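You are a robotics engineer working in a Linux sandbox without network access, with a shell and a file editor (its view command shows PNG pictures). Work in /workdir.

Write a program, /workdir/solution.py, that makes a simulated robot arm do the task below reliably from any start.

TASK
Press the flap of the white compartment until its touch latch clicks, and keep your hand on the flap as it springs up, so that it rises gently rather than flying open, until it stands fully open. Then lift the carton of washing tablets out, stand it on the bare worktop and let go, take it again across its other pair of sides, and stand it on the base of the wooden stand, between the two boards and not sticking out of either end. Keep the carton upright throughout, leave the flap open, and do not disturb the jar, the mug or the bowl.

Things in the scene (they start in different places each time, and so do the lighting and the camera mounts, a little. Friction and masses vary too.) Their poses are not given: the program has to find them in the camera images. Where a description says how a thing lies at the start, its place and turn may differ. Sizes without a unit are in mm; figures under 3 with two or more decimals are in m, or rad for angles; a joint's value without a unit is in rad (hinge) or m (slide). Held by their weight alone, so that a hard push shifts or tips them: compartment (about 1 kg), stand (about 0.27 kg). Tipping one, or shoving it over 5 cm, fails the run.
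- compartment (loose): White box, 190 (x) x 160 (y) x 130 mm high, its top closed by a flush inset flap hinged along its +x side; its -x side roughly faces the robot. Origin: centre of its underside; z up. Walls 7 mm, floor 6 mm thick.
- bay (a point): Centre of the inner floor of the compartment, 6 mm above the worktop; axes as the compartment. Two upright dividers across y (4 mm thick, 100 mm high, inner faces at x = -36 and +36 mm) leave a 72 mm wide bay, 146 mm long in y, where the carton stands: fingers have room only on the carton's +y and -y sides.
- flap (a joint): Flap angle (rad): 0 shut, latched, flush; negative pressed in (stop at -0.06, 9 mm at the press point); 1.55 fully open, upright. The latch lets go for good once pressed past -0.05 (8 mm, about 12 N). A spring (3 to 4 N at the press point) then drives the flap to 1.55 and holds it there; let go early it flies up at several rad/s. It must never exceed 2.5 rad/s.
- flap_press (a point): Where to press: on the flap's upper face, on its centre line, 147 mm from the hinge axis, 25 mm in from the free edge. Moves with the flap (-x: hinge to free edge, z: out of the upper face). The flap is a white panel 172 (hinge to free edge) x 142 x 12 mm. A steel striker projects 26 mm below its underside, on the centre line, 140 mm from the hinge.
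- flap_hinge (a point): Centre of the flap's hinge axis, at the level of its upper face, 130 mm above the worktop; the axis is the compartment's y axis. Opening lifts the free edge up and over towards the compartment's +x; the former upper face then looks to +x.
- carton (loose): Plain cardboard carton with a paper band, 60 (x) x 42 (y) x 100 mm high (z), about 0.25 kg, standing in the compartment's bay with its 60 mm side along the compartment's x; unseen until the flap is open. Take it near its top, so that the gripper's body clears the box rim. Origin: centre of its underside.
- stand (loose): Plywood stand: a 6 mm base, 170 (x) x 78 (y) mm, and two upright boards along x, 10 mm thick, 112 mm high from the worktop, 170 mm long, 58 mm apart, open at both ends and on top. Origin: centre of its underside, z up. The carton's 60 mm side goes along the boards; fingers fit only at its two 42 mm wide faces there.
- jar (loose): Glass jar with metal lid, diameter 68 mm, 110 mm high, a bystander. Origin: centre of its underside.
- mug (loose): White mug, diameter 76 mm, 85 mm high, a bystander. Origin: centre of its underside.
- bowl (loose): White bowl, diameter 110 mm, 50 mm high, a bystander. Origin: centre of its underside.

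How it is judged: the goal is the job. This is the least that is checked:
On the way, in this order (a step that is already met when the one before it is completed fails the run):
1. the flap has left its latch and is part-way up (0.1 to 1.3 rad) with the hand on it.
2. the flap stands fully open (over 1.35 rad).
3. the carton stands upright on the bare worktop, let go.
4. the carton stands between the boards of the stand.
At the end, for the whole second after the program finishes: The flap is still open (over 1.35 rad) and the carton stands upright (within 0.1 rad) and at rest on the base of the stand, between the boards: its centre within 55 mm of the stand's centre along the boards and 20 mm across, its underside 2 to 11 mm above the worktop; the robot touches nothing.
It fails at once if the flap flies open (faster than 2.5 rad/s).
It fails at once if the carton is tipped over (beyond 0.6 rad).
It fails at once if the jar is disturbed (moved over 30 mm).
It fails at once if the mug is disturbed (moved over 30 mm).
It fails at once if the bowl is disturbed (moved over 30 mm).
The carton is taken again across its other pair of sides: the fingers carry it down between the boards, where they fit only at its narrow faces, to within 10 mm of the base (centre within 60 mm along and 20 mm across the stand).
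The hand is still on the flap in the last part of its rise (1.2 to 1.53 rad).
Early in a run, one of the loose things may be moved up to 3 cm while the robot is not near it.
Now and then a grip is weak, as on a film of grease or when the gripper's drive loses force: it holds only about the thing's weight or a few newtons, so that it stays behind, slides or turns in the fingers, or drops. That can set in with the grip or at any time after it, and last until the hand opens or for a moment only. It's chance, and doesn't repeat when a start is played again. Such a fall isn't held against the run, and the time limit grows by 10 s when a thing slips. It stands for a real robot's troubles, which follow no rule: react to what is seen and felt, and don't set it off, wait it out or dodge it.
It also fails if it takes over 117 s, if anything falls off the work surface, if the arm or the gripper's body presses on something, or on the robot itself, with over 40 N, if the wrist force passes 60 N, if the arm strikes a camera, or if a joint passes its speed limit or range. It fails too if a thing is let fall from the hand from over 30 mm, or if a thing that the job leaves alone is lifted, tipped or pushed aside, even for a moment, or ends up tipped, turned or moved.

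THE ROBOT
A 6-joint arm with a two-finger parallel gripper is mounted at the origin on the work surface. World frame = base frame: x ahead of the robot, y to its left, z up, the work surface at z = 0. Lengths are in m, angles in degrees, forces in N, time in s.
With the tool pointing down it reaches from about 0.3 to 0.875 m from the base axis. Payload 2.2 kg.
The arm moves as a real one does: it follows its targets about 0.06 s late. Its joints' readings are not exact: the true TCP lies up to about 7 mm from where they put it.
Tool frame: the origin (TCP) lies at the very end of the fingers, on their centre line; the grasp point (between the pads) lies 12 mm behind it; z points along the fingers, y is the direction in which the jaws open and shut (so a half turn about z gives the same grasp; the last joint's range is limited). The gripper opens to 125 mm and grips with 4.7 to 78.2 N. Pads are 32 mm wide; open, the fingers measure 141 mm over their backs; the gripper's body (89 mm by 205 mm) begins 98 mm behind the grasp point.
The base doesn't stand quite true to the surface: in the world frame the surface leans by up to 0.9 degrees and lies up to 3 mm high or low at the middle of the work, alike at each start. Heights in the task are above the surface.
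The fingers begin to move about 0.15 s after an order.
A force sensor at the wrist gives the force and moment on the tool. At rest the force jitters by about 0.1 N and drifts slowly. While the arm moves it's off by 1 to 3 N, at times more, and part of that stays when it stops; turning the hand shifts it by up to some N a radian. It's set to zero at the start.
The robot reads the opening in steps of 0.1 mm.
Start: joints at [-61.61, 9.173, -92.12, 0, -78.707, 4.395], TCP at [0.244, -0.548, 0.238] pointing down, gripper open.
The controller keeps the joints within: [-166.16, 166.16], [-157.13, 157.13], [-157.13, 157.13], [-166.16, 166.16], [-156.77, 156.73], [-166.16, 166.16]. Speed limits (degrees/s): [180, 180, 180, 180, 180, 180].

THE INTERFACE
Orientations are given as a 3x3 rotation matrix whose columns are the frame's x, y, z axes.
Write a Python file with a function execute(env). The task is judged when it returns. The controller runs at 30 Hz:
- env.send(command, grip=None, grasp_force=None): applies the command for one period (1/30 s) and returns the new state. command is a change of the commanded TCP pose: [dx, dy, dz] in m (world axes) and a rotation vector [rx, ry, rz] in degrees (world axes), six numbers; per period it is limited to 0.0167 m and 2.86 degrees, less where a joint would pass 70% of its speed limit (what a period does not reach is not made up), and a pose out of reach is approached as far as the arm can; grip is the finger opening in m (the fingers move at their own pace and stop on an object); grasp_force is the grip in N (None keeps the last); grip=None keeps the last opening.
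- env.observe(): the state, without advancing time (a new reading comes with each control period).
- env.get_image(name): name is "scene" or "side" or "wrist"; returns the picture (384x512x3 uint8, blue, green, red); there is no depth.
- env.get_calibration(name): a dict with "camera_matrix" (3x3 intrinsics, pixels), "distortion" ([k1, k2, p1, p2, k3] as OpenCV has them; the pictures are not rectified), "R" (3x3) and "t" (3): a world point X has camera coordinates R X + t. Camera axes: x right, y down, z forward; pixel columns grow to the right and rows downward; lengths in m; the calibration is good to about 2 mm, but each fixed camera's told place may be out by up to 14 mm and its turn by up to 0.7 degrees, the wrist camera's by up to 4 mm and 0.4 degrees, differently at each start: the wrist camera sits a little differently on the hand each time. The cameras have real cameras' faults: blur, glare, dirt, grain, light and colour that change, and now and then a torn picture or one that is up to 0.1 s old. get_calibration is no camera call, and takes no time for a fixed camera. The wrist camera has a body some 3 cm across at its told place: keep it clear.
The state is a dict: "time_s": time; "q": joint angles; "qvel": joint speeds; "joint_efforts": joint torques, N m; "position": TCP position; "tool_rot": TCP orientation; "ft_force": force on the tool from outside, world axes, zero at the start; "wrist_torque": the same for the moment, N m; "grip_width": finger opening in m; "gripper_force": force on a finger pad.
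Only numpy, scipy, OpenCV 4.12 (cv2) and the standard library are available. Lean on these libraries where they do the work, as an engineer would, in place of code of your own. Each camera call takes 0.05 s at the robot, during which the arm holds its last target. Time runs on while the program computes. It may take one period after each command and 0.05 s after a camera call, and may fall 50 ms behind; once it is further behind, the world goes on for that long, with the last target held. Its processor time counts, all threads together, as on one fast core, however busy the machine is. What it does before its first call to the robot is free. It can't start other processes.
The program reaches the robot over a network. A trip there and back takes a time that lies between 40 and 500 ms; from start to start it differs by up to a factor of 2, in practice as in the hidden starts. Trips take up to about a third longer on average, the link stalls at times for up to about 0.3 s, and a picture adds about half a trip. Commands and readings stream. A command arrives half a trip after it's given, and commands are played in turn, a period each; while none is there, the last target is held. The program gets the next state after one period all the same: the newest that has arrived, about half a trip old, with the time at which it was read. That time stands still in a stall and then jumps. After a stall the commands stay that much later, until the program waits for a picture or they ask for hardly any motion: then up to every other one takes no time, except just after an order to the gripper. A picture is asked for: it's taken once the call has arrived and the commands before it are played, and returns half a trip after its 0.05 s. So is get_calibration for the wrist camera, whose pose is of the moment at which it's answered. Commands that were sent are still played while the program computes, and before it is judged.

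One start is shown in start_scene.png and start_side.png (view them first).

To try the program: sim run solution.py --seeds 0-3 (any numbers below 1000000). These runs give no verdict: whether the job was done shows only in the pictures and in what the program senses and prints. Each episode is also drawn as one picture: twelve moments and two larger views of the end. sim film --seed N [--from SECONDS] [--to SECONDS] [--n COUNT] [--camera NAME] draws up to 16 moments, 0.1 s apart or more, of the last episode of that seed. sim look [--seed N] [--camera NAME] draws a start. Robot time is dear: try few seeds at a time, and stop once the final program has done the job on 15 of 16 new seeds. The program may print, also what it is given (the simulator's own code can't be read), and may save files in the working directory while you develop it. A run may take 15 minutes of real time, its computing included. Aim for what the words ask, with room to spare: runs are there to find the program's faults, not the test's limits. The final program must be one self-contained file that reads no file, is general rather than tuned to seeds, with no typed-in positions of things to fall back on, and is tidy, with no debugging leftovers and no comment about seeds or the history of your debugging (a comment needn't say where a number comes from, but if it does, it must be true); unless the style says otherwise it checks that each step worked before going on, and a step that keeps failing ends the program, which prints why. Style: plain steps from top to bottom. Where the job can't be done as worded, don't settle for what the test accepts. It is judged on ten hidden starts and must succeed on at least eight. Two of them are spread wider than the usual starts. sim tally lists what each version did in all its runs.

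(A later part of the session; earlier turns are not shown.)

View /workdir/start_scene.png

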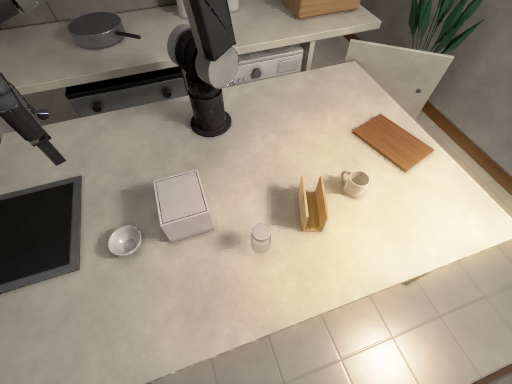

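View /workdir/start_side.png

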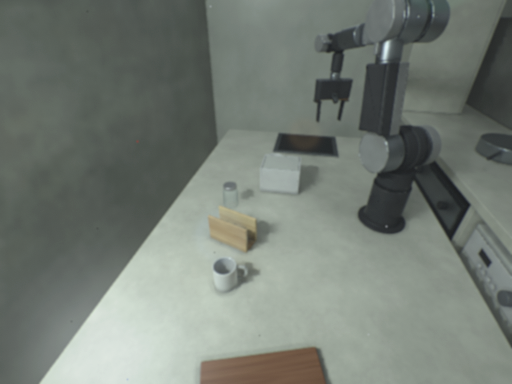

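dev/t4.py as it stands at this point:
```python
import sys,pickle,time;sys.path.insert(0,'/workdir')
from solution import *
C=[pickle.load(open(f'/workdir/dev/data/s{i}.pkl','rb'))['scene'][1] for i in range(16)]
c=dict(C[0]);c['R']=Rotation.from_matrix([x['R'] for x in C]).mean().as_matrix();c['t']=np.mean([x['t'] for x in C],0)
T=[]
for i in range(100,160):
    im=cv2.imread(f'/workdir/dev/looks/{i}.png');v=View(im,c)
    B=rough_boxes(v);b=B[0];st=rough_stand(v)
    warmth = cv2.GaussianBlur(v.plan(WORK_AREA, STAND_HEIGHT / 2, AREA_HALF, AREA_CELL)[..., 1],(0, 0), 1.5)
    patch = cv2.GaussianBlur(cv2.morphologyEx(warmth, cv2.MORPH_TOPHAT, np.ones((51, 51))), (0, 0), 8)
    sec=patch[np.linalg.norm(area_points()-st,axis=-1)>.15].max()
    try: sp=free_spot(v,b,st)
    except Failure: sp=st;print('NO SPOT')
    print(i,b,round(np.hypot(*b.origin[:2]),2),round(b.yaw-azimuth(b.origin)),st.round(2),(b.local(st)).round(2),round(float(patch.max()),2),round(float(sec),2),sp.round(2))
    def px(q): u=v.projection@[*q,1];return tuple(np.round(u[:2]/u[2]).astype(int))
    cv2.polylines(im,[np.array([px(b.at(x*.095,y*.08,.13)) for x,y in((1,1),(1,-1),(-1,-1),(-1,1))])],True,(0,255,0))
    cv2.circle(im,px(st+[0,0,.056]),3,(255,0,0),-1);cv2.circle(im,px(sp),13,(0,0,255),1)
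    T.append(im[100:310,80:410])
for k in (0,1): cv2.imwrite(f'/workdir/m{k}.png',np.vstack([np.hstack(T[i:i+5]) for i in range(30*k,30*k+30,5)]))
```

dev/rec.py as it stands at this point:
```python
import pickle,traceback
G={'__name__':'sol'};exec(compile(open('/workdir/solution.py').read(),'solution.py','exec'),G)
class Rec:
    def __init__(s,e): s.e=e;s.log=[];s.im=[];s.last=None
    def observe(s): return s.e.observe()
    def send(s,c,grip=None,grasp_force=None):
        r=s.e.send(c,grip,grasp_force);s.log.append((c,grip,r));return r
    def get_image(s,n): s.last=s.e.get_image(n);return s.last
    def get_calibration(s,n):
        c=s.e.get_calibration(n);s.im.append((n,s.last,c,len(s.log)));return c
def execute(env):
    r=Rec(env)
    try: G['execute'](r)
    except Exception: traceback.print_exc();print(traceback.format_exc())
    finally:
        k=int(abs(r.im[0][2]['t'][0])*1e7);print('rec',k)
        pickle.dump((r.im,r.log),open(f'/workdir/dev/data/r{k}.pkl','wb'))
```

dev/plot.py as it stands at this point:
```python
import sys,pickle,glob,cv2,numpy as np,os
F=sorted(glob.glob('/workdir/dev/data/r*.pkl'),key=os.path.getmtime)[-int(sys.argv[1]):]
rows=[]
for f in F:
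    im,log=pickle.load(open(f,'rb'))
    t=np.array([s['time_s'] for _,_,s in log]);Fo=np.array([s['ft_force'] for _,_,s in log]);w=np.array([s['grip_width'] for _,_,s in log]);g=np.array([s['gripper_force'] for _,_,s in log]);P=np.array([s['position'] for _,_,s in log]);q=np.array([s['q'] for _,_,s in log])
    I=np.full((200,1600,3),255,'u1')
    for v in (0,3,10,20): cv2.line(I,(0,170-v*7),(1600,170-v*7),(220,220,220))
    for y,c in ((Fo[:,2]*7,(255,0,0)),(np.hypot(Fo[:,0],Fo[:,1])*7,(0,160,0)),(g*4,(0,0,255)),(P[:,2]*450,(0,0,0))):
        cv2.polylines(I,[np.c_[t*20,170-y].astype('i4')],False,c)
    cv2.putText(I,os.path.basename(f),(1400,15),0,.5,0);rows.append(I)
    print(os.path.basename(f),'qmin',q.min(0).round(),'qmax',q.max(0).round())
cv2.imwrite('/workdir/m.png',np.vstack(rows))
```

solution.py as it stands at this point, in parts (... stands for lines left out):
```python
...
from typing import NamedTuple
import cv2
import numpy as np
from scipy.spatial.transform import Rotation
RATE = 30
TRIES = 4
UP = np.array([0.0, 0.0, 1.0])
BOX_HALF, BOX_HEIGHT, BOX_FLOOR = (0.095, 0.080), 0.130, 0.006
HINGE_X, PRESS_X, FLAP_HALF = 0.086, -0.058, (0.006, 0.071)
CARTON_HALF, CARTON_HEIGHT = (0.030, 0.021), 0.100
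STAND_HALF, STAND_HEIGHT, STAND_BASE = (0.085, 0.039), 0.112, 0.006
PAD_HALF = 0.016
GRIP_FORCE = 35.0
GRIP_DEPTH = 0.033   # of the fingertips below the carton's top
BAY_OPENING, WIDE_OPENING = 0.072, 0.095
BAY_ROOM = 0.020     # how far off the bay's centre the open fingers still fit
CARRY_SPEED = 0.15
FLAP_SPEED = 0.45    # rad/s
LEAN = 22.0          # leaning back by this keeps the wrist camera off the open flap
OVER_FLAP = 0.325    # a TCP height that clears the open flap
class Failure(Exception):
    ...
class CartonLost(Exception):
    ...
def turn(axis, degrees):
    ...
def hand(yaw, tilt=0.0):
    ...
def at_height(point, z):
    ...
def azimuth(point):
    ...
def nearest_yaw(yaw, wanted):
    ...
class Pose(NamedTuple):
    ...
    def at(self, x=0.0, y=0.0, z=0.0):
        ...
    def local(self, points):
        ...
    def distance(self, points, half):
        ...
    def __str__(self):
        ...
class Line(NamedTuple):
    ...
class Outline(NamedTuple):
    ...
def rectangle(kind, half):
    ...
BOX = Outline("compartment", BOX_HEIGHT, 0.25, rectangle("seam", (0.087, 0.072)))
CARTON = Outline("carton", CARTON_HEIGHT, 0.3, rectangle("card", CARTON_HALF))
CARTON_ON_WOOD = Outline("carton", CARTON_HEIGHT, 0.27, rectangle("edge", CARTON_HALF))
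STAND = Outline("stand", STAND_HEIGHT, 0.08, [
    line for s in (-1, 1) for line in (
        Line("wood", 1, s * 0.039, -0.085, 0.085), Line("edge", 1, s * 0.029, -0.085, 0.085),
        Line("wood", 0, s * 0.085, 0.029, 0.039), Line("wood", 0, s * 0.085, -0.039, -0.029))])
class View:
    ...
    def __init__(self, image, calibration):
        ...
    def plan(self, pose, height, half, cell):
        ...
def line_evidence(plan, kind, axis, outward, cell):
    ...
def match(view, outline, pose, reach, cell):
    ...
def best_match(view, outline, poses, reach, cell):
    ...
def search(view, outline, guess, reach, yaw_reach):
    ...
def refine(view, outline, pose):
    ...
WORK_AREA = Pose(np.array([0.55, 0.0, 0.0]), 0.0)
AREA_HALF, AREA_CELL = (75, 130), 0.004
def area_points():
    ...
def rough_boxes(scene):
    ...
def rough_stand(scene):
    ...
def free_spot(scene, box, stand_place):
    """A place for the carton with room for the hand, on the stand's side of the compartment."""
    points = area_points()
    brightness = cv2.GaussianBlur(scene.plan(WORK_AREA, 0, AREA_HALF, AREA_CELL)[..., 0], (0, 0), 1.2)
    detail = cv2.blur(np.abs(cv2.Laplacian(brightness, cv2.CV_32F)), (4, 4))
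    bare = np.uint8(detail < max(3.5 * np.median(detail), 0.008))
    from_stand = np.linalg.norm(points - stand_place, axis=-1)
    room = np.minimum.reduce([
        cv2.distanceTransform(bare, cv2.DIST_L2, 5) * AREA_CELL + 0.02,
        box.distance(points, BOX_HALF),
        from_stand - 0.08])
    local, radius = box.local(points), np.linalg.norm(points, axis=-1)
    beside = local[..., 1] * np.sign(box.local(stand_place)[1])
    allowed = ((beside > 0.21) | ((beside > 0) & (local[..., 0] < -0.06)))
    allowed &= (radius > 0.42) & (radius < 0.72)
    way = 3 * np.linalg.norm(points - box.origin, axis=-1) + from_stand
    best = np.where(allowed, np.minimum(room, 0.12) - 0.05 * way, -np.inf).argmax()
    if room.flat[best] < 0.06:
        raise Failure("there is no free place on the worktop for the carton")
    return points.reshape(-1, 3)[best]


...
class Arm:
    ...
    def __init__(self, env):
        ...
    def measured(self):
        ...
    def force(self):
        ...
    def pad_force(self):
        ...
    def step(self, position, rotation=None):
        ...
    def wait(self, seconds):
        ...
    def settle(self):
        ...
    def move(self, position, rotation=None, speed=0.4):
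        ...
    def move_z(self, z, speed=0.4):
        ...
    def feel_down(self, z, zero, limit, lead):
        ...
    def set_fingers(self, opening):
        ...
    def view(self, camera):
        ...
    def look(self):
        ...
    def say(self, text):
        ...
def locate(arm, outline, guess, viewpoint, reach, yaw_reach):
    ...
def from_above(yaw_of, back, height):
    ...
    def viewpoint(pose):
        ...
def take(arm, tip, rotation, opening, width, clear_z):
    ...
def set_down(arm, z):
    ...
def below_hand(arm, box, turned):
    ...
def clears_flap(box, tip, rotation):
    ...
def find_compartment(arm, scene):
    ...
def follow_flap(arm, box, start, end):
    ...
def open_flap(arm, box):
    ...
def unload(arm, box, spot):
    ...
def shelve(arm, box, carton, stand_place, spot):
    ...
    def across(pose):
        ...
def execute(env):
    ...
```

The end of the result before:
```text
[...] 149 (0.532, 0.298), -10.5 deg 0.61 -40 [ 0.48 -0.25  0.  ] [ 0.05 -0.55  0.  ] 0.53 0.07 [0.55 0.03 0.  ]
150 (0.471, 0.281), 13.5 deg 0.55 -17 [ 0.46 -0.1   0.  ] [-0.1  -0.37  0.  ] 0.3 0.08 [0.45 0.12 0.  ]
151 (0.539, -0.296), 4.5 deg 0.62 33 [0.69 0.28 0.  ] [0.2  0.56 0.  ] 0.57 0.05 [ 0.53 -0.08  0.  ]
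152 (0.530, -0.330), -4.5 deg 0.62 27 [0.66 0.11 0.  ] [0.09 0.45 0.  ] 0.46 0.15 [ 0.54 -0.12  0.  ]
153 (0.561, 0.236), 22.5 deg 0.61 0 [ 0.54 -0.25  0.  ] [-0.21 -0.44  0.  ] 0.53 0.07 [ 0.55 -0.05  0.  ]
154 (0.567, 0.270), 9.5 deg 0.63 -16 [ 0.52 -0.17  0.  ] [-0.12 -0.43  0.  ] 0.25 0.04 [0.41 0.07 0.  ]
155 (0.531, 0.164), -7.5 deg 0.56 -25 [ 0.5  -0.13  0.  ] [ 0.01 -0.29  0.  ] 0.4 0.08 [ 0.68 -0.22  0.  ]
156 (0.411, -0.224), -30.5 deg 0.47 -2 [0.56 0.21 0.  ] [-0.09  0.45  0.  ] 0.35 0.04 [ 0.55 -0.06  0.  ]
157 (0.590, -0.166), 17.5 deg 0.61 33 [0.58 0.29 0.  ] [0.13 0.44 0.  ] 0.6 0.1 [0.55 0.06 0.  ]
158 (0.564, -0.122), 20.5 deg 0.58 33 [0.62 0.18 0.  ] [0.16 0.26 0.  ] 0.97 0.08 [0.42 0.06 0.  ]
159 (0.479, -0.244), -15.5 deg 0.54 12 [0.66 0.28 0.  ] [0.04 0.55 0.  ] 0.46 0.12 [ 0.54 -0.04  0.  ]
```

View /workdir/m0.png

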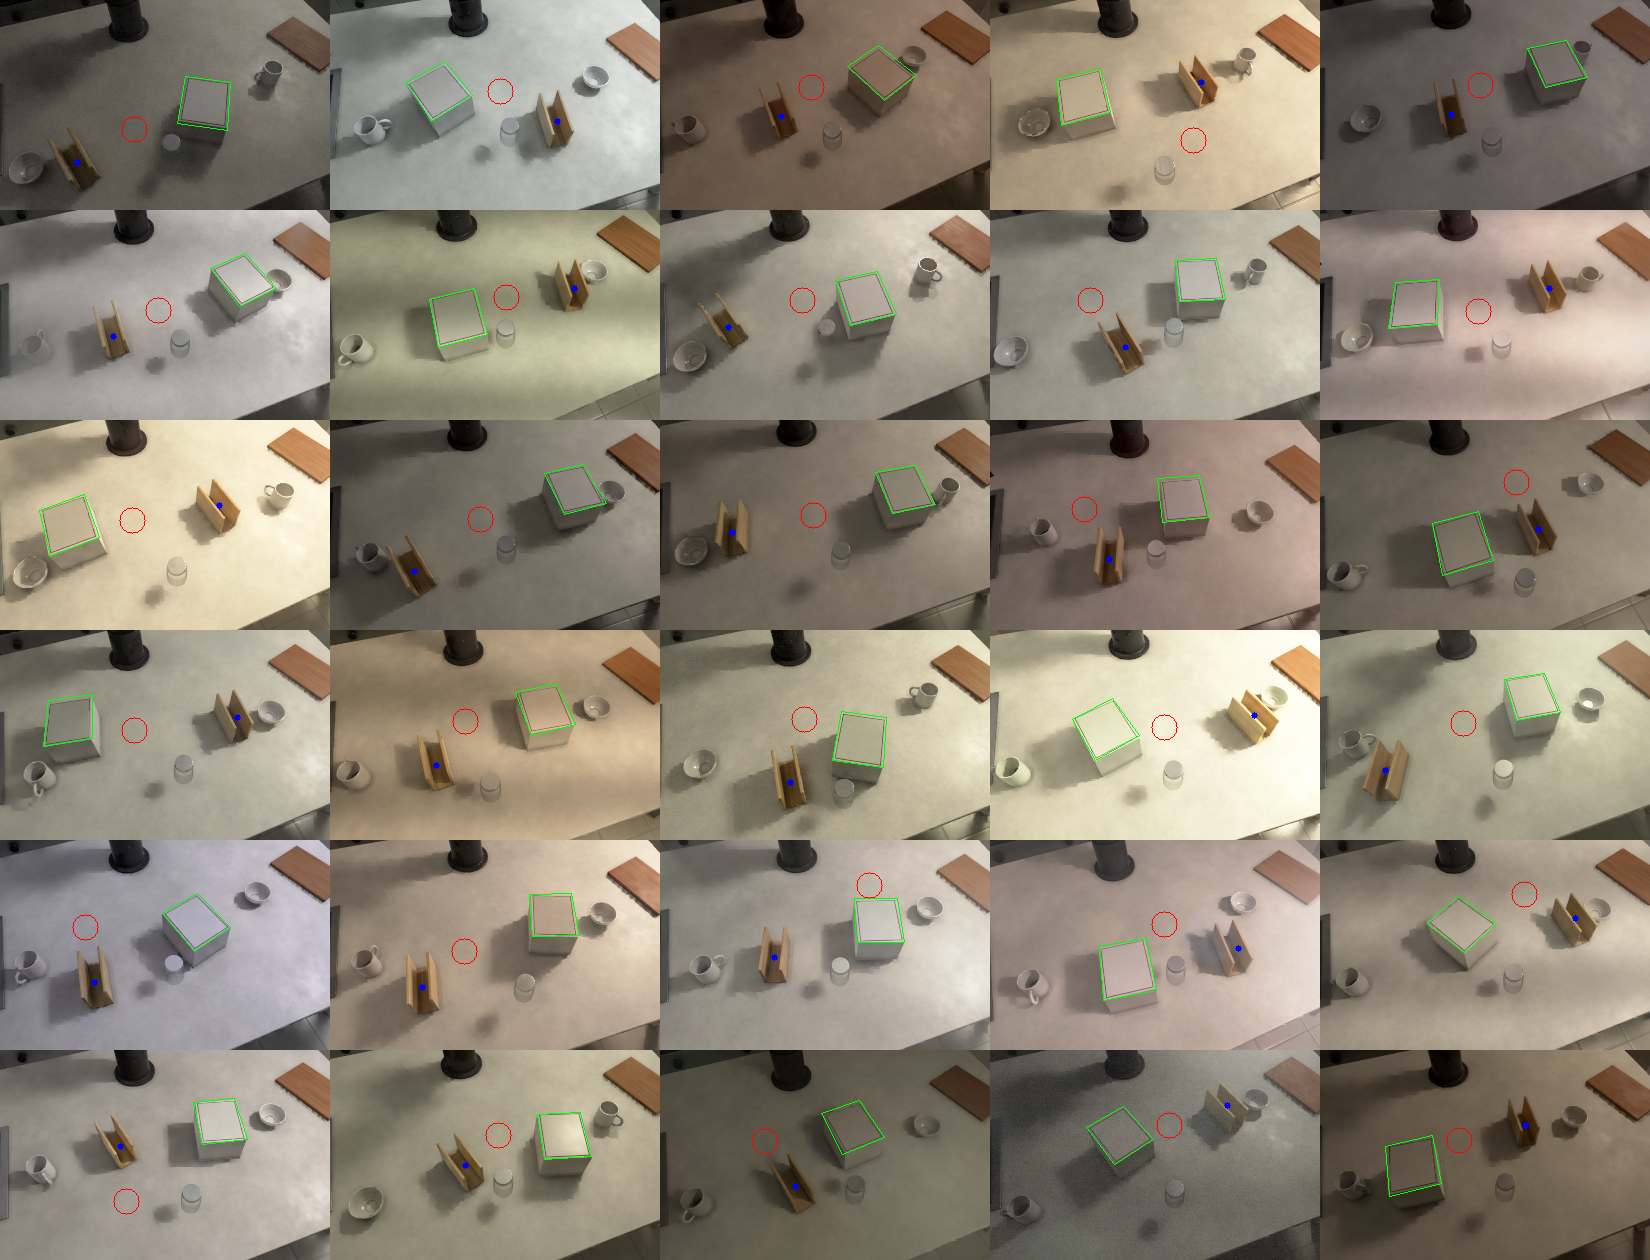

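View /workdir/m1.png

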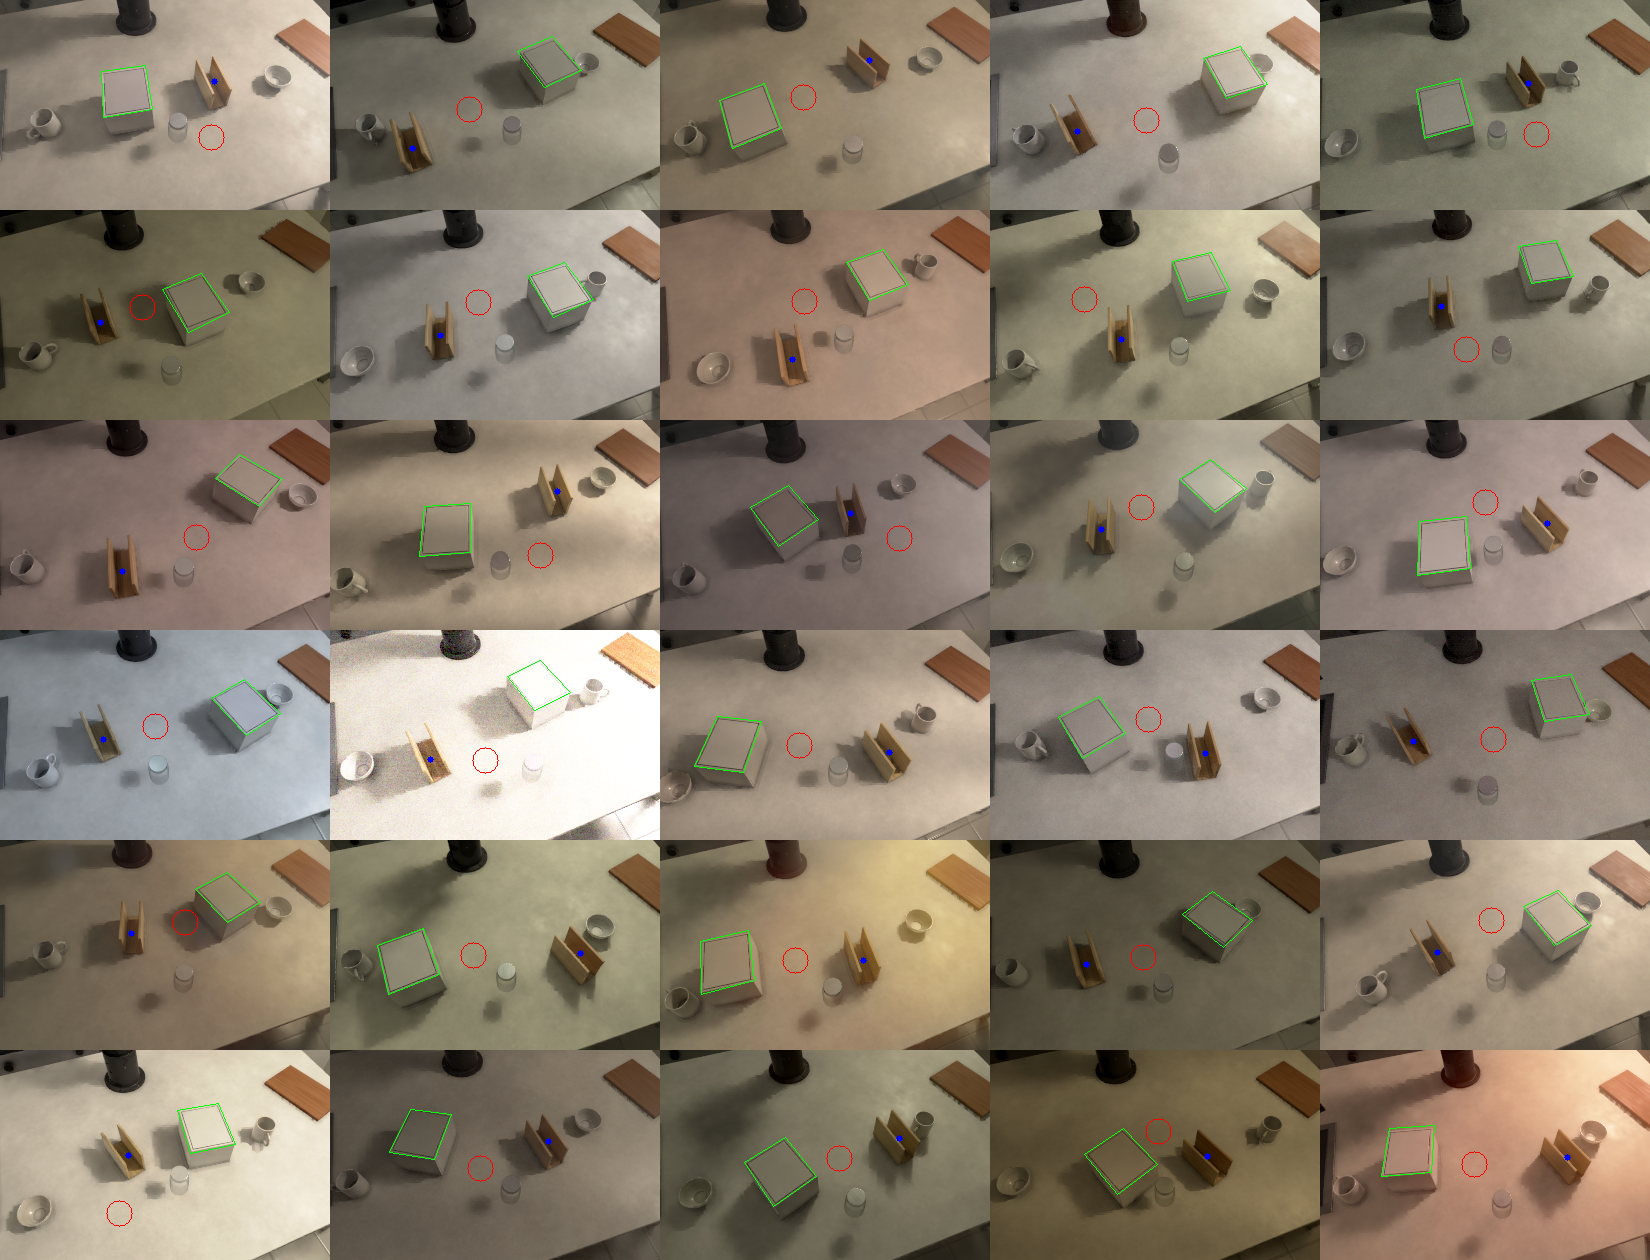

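```bash
cd /workdir; sed -i 's/allowed = ((beside > 0.21) | ((beside > 0) & (local\[..., 0\] < -0.06)))/allowed = (beside > 0.21) | ((beside > 0.1) \& (local[..., 0] < -0.06))/' solution.py; grep -n "allowed =" solution.py; python3 dev/t4.py | grep -e '^122' -e NO; sim run solution.py --seeds 117,128,142,146
```

```text
231:    allowed = (beside > 0.21) | ((beside > 0.1) & (local[..., 0] < -0.06))
122 (0.558, 0.201), -20.5 deg 0.59 -40 [ 0.53 -0.18  0.  ] [ 0.11 -0.37  0.  ] 0.29 0.04 [ 0.42 -0.05  0.  ]
seed 117: ran (73.44 s, 0.53 s of it while the program computed)
  peaks (forces smoothed over 0.04 s; joint_speed as a share of its limit): {'wrist_N': 21.47, 'joint_speed': 0.43}
  printed:
      6.8 s: compartment at (0.629, 0.101), -28.1 deg
     16.1 s: the flap is open
     21.7 s: carton at (0.632, 0.110), -29.9 deg
     37.8 s: carton set down, +3 mm from the expected height
     44.8 s: stand at (0.649, -0.183), -3.2 deg
     48.3 s: carton at (0.386, -0.163), -30.5 deg
     66.9 s: carton set down, -0 mm from the expected height
     71.9 s: carton at (0.649, -0.181), -3.2 deg
     71.9 s: carton in the stand: +0 mm along, +2 mm across
     71.9 s: done
seed 128: ran (69.61 s, 0.65 s of it while the program computed)
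  peaks (forces smoothed over 0.04 s; joint_speed as a share of its limit): {'wrist_N': 24.58, 'joint_speed': 0.36}
  printed:
      5.7 s: compartment at (0.479, -0.118), 19.7 deg
     15.1 s: the flap is open
     19.5 s: carton at (0.475, -0.110), 21.5 deg
     34.0 s: carton set down, -4 mm from the expected height
     41.7 s: stand at (0.418, 0.315), 14.2 deg
     45.4 s: carton at (0.403, 0.099), 21.5 deg
     63.3 s: carton set down, -4 mm from the expected height
     68.1 s: carton at (0.419, 0.316), 12.2 deg
     68.1 s: carton in the stand: +1 mm along, +1 mm across
     68.1 s: done
seed 142: ran (76.53 s, 0.72 s of it while the program computed)
  peaks (forces smoothed over 0.04 s; joint_speed as a share of its limit): {'wrist_N': 25.01, 'joint_speed': 0.49}
  printed:
      6.0 s: compartment at (0.460, -0.120), 17.9 deg
     16.2 s: the flap is open
     21.0 s: carton at (0.458, -0.119), 16.3 deg
     39.9 s: carton set down, -5 mm from the expected height
     47.4 s: stand at (0.464, 0.137), -9.3 deg
     51.3 s: carton at (0.685, 0.210), 16.9 deg
     69.9 s: carton set down, +1 mm from the expected height
     75.0 s: carton at (0.463, 0.138), -9.9 deg
     75.0 s: carton in the stand: -1 mm along, +1 mm across
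     75.0 s: done
seed 146: ran (93.37 s, 0.94 s of it while the program computed)
  peaks (forces smoothed over 0.04 s; joint_speed as a share of its limit): {'wrist_N': 26.17, 'joint_speed': 0.43}
  printed:
      7.5 s: compartment at (0.453, 0.189), 10.7 deg
     17.7 s: the flap is open
     22.4 s: carton at (0.449, 0.198), 7.9 deg
     39.4 s: carton set down, +4 mm from the expected height
     48.0 s: stand at (0.540, -0.236), 9.8 deg
     52.0 s: carton at (0.618, -0.064), 9.5 deg
     59.5 s: the carton slipped out of the fingers
     63.8 s: stand at (0.539, -0.236), 9.8 deg
     67.7 s: carton at (0.616, -0.065), 10.3 deg
     86.6 s: carton set down, +1 mm from the expected height
     91.8 s: carton at (0.536, -0.236), 8.6 deg
     91.8 s: carton in the stand: -3 mm along, +0 mm across
     91.8 s: done
seed 117 drawn, picture: /workdir/pics/film_38_117.png
seed 128 drawn, picture: /workdir/pics/film_38_128.png
seed 142 drawn, picture: /workdir/pics/film_38_142.png
seed 146 drawn, picture: /workdir/pics/film_38_146.png
4 run
```

View /workdir/pics/film_38_142.png

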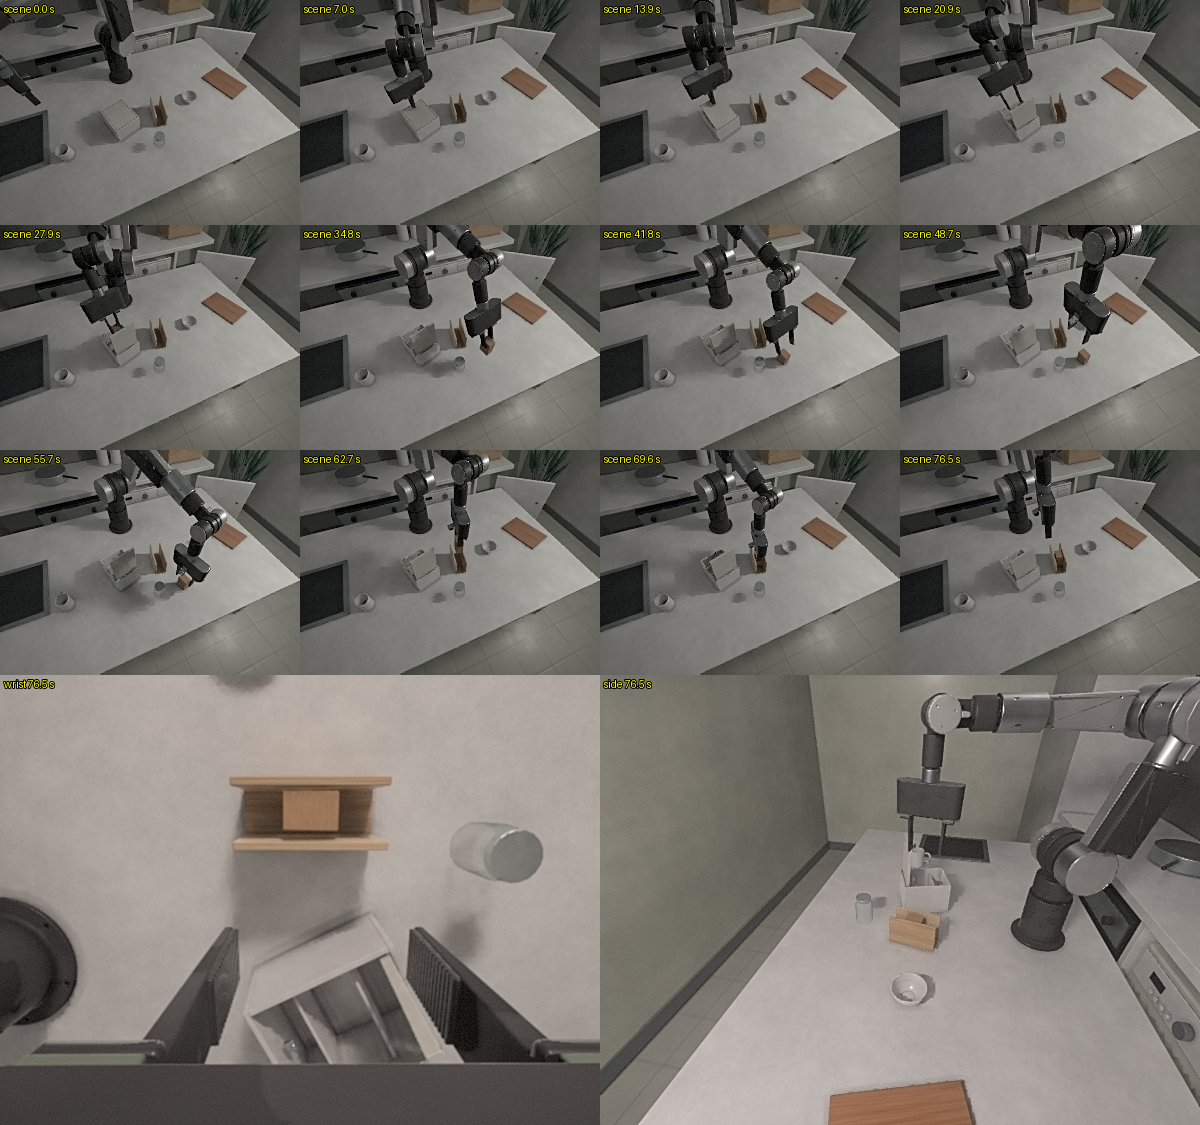

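```bash
cd /workdir; sim run solution.py --seeds 500-507 | grep -v -e 'printed' -e ' at (' | sed 's/(forces.*limit)//'
```

```text
seed 500: ran (74.5 s, 0.48 s of it while the program computed)
  peaks : {'wrist_N': 21.1, 'joint_speed': 0.35}
     15.8 s: the flap is open
     36.1 s: carton set down, -3 mm from the expected height
     67.3 s: carton set down, -2 mm from the expected height
     73.0 s: carton in the stand: +2 mm along, +1 mm across
     73.0 s: done
seed 501: ran (78.78 s, 0.62 s of it while the program computed)
  peaks : {'wrist_N': 34.63, 'joint_speed': 0.7}
     18.0 s: the flap is open
     40.5 s: carton set down, +4 mm from the expected height
     71.3 s: carton set down, +21 mm from the expected height
     77.2 s: carton in the stand: -1 mm along, +3 mm across
     77.2 s: done
seed 502: ran (75.38 s, 0.67 s of it while the program computed)
  peaks : {'wrist_N': 20.44, 'joint_speed': 0.43}
     16.0 s: the flap is open
     36.6 s: carton set down, -3 mm from the expected height
     68.9 s: carton set down, -4 mm from the expected height
     73.9 s: carton in the stand: +2 mm along, -0 mm across
     73.9 s: done
seed 503: ran (72.16 s, 0.48 s of it while the program computed)
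  peaks : {'wrist_N': 23.1, 'joint_speed': 0.43}
     14.5 s: the flap is open
     33.1 s: carton set down, -3 mm from the expected height
     65.9 s: carton set down, -6 mm from the expected height
     70.7 s: carton in the stand: +0 mm along, +1 mm across
     70.7 s: done
seed 504: ran (80.36 s, 0.44 s of it while the program computed)
  peaks : {'wrist_N': 22.35, 'joint_speed': 0.46}
     17.0 s: the flap is open
     40.1 s: carton set down, -5 mm from the expected height
     72.7 s: carton set down, -1 mm from the expected height
     78.8 s: carton in the stand: -4 mm along, +0 mm across
     78.8 s: done
seed 505: ran (72.68 s, 0.68 s of it while the program computed)
  peaks : {'wrist_N': 20.22, 'joint_speed': 0.41}
     15.8 s: the flap is open
     36.1 s: carton set down, -4 mm from the expected height
     65.9 s: carton set down, -4 mm from the expected height
     71.2 s: carton in the stand: +3 mm along, +1 mm across
     71.2 s: done
seed 506: ran (74.95 s, 0.67 s of it while the program computed)
  peaks : {'wrist_N': 22.1, 'joint_speed': 0.42}
     18.1 s: the flap is open
     38.4 s: carton set down, +3 mm from the expected height
     68.1 s: carton set down, +6 mm from the expected height
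     73.4 s: carton in the stand: +0 mm along, +0 mm across
     73.4 s: done
seed 507: ran (71.13 s, 0.68 s of it while the program computed)
  peaks : {'wrist_N': 20.58, 'joint_speed': 0.42}
     16.6 s: the flap is open
     35.8 s: carton set down, +1 mm from the expected height
     64.8 s: carton set down, +1 mm from the expected height
     69.6 s: carton in the stand: +1 mm along, +2 mm across
     69.6 s: done
seed 500 drawn, picture: /workdir/pics/film_46_500.png
seed 501 drawn, picture: /workdir/pics/film_46_501.png
seed 502 drawn, picture: /workdir/pics/film_46_502.png
seed 503 drawn, picture: /workdir/pics/film_46_503.png
seed 504 drawn, picture: /workdir/pics/film_46_504.png
seed 505 drawn, picture: /workdir/pics/film_46_505.png
seed 506 drawn, picture: /workdir/pics/film_46_506.png
seed 507 drawn, picture: /workdir/pics/film_46_507.png
8 run
```

View /workdir/pics/film_46_501.png

```bash
cd /workdir; sim film --seed 501 --from 58 --to 73 --n 16 --camera wrist
```

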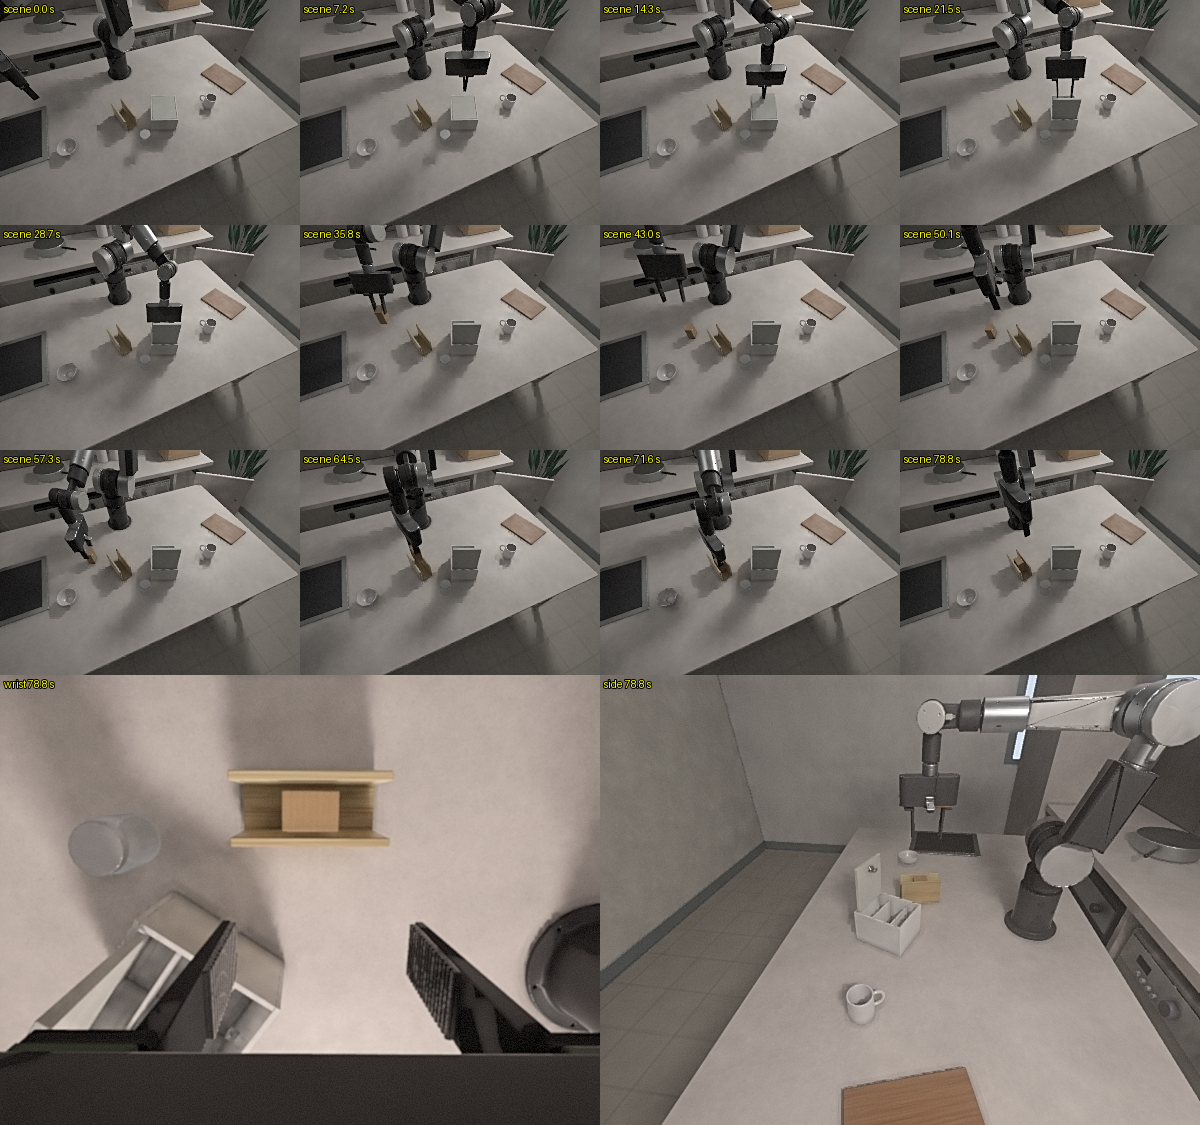

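```text
picture: /workdir/pics/part_3_501.png
```

View /workdir/pics/part_3_501.png

```bash
cd /workdir; sim run dev/rec.py --seeds 501 | grep -v printed; python3 dev/plot.py 1; python3 - <<'E'
import pickle,glob,os,numpy as np
f=sorted(glob.glob('/workdir/dev/data/r*.pkl'),key=os.path.getmtime)[-1]
im,log=pickle.load(open(f,'rb'));S=[l[2] for l in log]
i=np.argmax([abs(s['qvel']).max() for s in S])
for s in S[i-14:i+14:2]: print(round(s['time_s'],2),s['position'].round(3),s['q'].round(),s['qvel'].round(),s['ft_force'].round(1))
E
```

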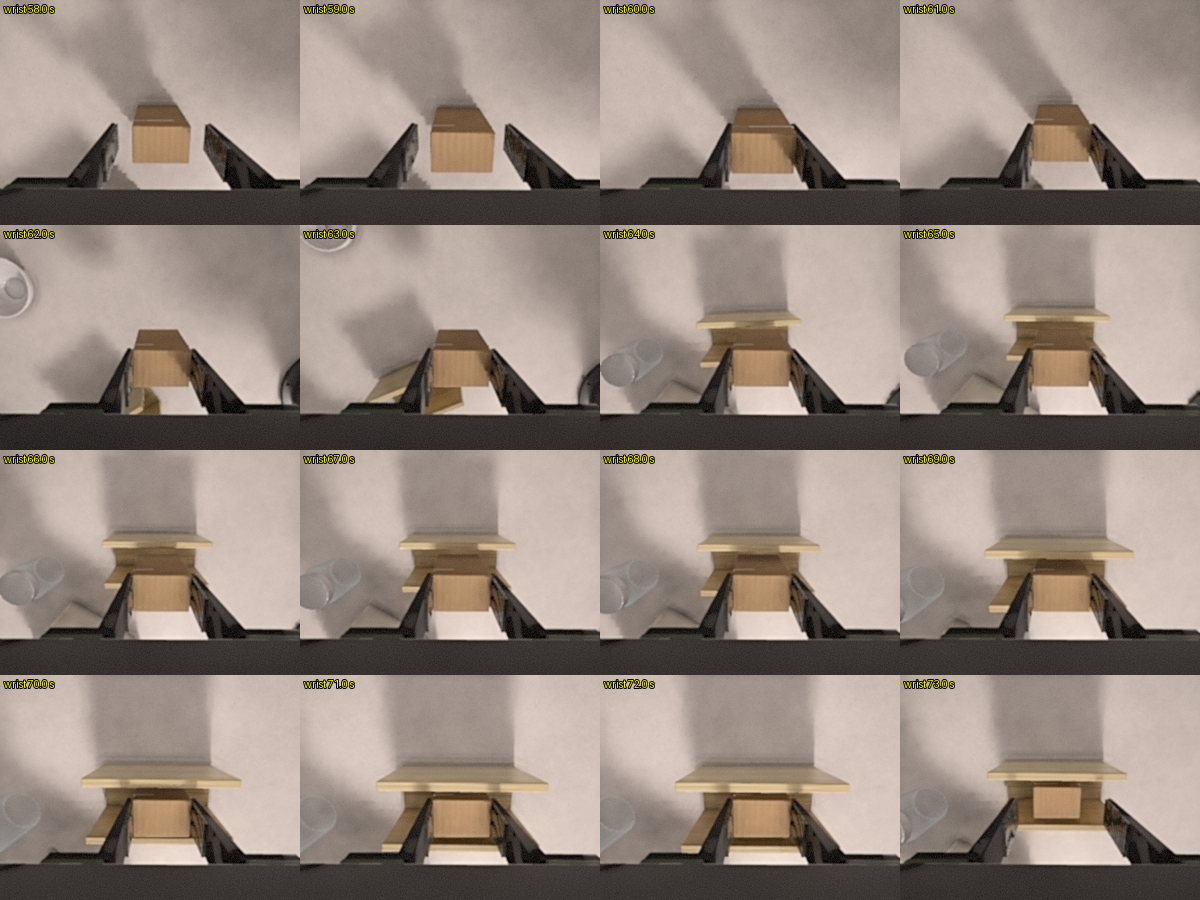

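```text
seed 501: ran (98.27 s, 0.89 s of it while the program computed)
  peaks (forces smoothed over 0.04 s; joint_speed as a share of its limit): {'wrist_N': 23.48, 'joint_speed': 0.7}
      7.4 s: compartment at (0.551, 0.141), -21.1 deg
     18.3 s: the flap is open
     23.2 s: carton at (0.552, 0.140), -20.1 deg
     41.0 s: carton set down, +4 mm from the expected height
     49.2 s: stand at (0.456, -0.121), 13.8 deg
     53.3 s: carton at (0.309, -0.279), -22.1 deg
     61.0 s: the carton slipped out of the fingers
     66.2 s: stand at (0.456, -0.121), 13.8 deg
     70.7 s: carton at (0.308, -0.279), -22.5 deg
     91.0 s: carton set down, -3 mm from the expected height
     96.7 s: carton at (0.455, -0.119), 12.0 deg
     96.7 s: carton in the stand: -0 mm along, +2 mm across
     96.7 s: done
    rec 2564197
seed 501 drawn, picture: /workdir/pics/film_47_501.png
1 run
r2564197.pkl qmin [ -62.  -45. -146.  -26.  -90.  -32.] qmax [ 32.  19. -72.  13. -40. 103.]
43.91 [ 0.318 -0.274  0.319] [ -41.  -40. -125.    7.  -74.  -19.] [ 28.  -1.  -1. -17.  -0.  55.] [-0.9 -1.9  0.4]
43.92 [ 0.319 -0.273  0.319] [ -41.  -40. -125.    7.  -74.  -18.] [ 31.  -1.  -1. -18.  -0.  60.] [-0.8 -2.   0.1]
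44.03 [ 0.327 -0.261  0.319] [ -37.  -40. -125.    5.  -75.  -10.] [ 47.   0.   0. -26.  -3.  90.] [-0.6 -0.9  0.4]
44.12 [ 0.336 -0.247  0.319] [ -32.  -40. -125.    2.  -75.   -2.] [ 56.   6.   1. -29.  -6. 109.] [ 0.  -1.6  1. ]
44.16 [ 0.341 -0.239  0.318] [ -30.  -39. -125.    1.  -75.    3.] [ 59.  10.   4. -29.  -8. 116.] [-0.4 -1.1 -0.5]
44.23 [ 0.351 -0.224  0.318] [ -25.  -38. -125.   -1.  -76.   12.] [ 61.  17.  10. -28.  -9. 124.] [-0.5 -1.8 -1. ]
44.31 [ 0.362 -0.207  0.318] [ -21.  -37. -124.   -3.  -77.   21.] [ 59.  24.  15. -23. -12. 126.] [ 0.2 -0.5 -0.6]
44.38 [ 0.374 -0.19   0.318] [ -17.  -35. -122.   -4.  -78.   31.] [ 55.  31.  19. -17. -14. 126.] [ 0.1 -0.3  0.3]
44.45 [ 0.386 -0.173  0.318] [ -13.  -32. -121.   -5.  -79.   39.] [ 51.  37.  24. -12. -15. 125.] [-0.8 -1.6  0.4]
44.52 [ 0.398 -0.156  0.318] [ -10.  -30. -119.   -6.  -80.   47.] [ 45.  41.  28.  -6. -15. 120.] [-1.  -0.4  0.2]
44.58 [ 0.408 -0.141  0.318] [  -7.  -27. -118.   -6.  -80.   54.] [ 39.  42.  30.  -1. -15. 114.] [-0.7 -0.7  0.2]
44.62 [ 0.415 -0.13   0.318] [  -6.  -26. -116.   -6.  -81.   59.] [ 35.  43.  32.   0. -15. 109.] [-0.1  0.7  0.7]
44.72 [ 0.433 -0.106  0.317] [  -3.  -21. -113.   -6.  -82.   69.] [ 27.  41.  33.   8. -13.  97.] [-0.7  0.1  1.2]
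44.75 [ 0.439 -0.098  0.317] [  -2.  -20. -112.   -5.  -83.   72.] [ 24.  40.  33.   9. -13.  93.] [-0.4  0.3 -0.2]
```

```bash
cd /workdir; python3 - <<'E'
import pickle,numpy as np
im,log=pickle.load(open('/workdir/dev/data/r2564197.pkl','rb'));S=[l[2] for l in log]
for a,b in ((59.3,61.1),(77,79.5)):
  for s in [s for s in S if a<s['time_s']<b][::3]: print(round(s['time_s'],2),s['position'].round(4),round(s['grip_width'],4),round(s['gripper_force'],1),s['ft_force'].round(1))
  print()
E
```

```text
59.33 [ 0.308  -0.2801  0.0606] 0.095 0.0 [-0.3  0.1  0.1]
59.38 [ 0.308  -0.2802  0.0607] 0.095 0.0 [-0.3 -0.1  0.2]
59.49 [ 0.3079 -0.2801  0.0606] 0.095 0.0 [-0.4 -0.  -0.1]
59.6 [ 0.308  -0.2801  0.0606] 0.095 0.0 [-0.3 -0.   0.1]
59.71 [ 0.308  -0.2801  0.0606] 0.095 0.0 [-0.2  0.   0. ]
59.83 [ 0.3079 -0.2801  0.0606] 0.0874 0.0 [-0.5 -0.   0. ]
59.92 [ 0.308  -0.2801  0.0606] 0.0629 0.0 [-0.5  0.   0.1]
60.02 [ 0.308  -0.2802  0.0606] 0.0598 35.0 [-0.2 -0.2 -0.4]
60.12 [ 0.3081 -0.2802  0.0606] 0.0598 26.2 [-0.2 -0.1 -0.6]
60.21 [ 0.3081 -0.2802  0.0606] 0.0599 12.9 [-0.3 -0.  -0. ]
60.32 [ 0.3081 -0.2802  0.0606] 0.0599 12.7 [-0.4 -0.1 -0.1]
60.42 [ 0.3081 -0.2802  0.0606] 0.0599 12.7 [-0.3 -0.  -0.2]
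60.52 [ 0.3081 -0.2802  0.0606] 0.0599 12.7 [-0.4 -0.3 -0. ]
60.62 [ 0.307  -0.2793  0.0612] 0.0599 12.7 [-0.  -0.2 -2.1]
60.7 [ 0.3057 -0.2782  0.0642] 0.0599 12.7 [ 0.   0.  -2.5]
60.82 [ 0.3063 -0.2787  0.0736] 0.0599 12.7 [-0.9  0.6 -2.7]
60.92 [ 0.3072 -0.2794  0.0844] 0.0599 12.7 [ 0.  -0.1 -1.2]
61.0 [ 0.3076 -0.2796  0.0946] 0.0597 12.7 [-0.5 -0.3 -1.2]

77.02 [ 0.3071 -0.2797  0.0602] 0.095 0.0 [-0.3 -0.2 -0.2]
77.12 [ 0.307  -0.2796  0.0601] 0.095 0.0 [-0.4  0.1 -0.1]
77.21 [ 0.3071 -0.2797  0.0602] 0.095 0.0 [-0.1 -0.1 -0.2]
77.33 [ 0.307  -0.2796  0.0601] 0.095 0.0 [-0.4 -0.  -0.3]
77.41 [ 0.3071 -0.2797  0.0602] 0.0838 0.0 [-0.2 -0.1 -0.1]
77.49 [ 0.307  -0.2796  0.0601] 0.0629 0.0 [-0.3  0.  -0.3]
77.62 [ 0.3071 -0.2796  0.0601] 0.0598 35.0 [-0.1 -0.2 -0.8]
77.69 [ 0.3071 -0.2796  0.0601] 0.0598 35.0 [-0.  -0.3 -0.8]
77.83 [ 0.3071 -0.2796  0.0601] 0.0598 35.0 [ 0.  -0.2 -0.7]
77.92 [ 0.3071 -0.2796  0.0601] 0.0598 35.0 [ 0.1 -0.2 -0.7]
77.97 [ 0.3071 -0.2797  0.0601] 0.0598 35.0 [ 0.3  0.  -0.7]
78.12 [ 0.3071 -0.2797  0.0601] 0.0598 35.0 [ 0.3 -0.  -0.6]
78.22 [ 0.307  -0.2796  0.0601] 0.0598 35.0 [ 0.2 -0.2 -2.6]
78.33 [ 0.3065 -0.2793  0.061 ] 0.0598 35.0 [ 0.1 -0.4 -3.5]
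78.42 [ 0.3051 -0.2782  0.0651] 0.0598 35.0 [-0.8  1.  -3.6]
78.5 [ 0.3058 -0.2787  0.0712] 0.0598 35.0 [-0.5 -0.1 -3.1]
78.62 [ 0.3068 -0.2795  0.0834] 0.0598 35.0 [-0.   0.5 -2.7]
78.69 [ 0.3069 -0.2795  0.0923] 0.0598 35.0 [-0.1 -0.  -3.4]
78.82 [ 0.3071 -0.2796  0.109 ] 0.0598 35.0 [-0.  -0.2 -2.7]
78.87 [ 0.3072 -0.2797  0.1162] 0.0598 35.0 [-0.8 -0.1 -2.6]
79.03 [ 0.3072 -0.2797  0.1398] 0.0598 35.0 [-1.  -0.  -2.4]
79.12 [ 0.3072 -0.2797  0.1547] 0.0598 35.0 [-0.6 -0.5 -2.7]
79.22 [ 0.3073 -0.2797  0.1689] 0.0598 35.0 [-0.3 -0.1 -2.8]
79.31 [ 0.3073 -0.2798  0.1798] 0.0598 35.0 [ 0.1 -0.  -2.5]
79.42 [ 0.3073 -0.2798  0.193 ] 0.0598 35.0 [-0.2  0.2 -1.9]
```

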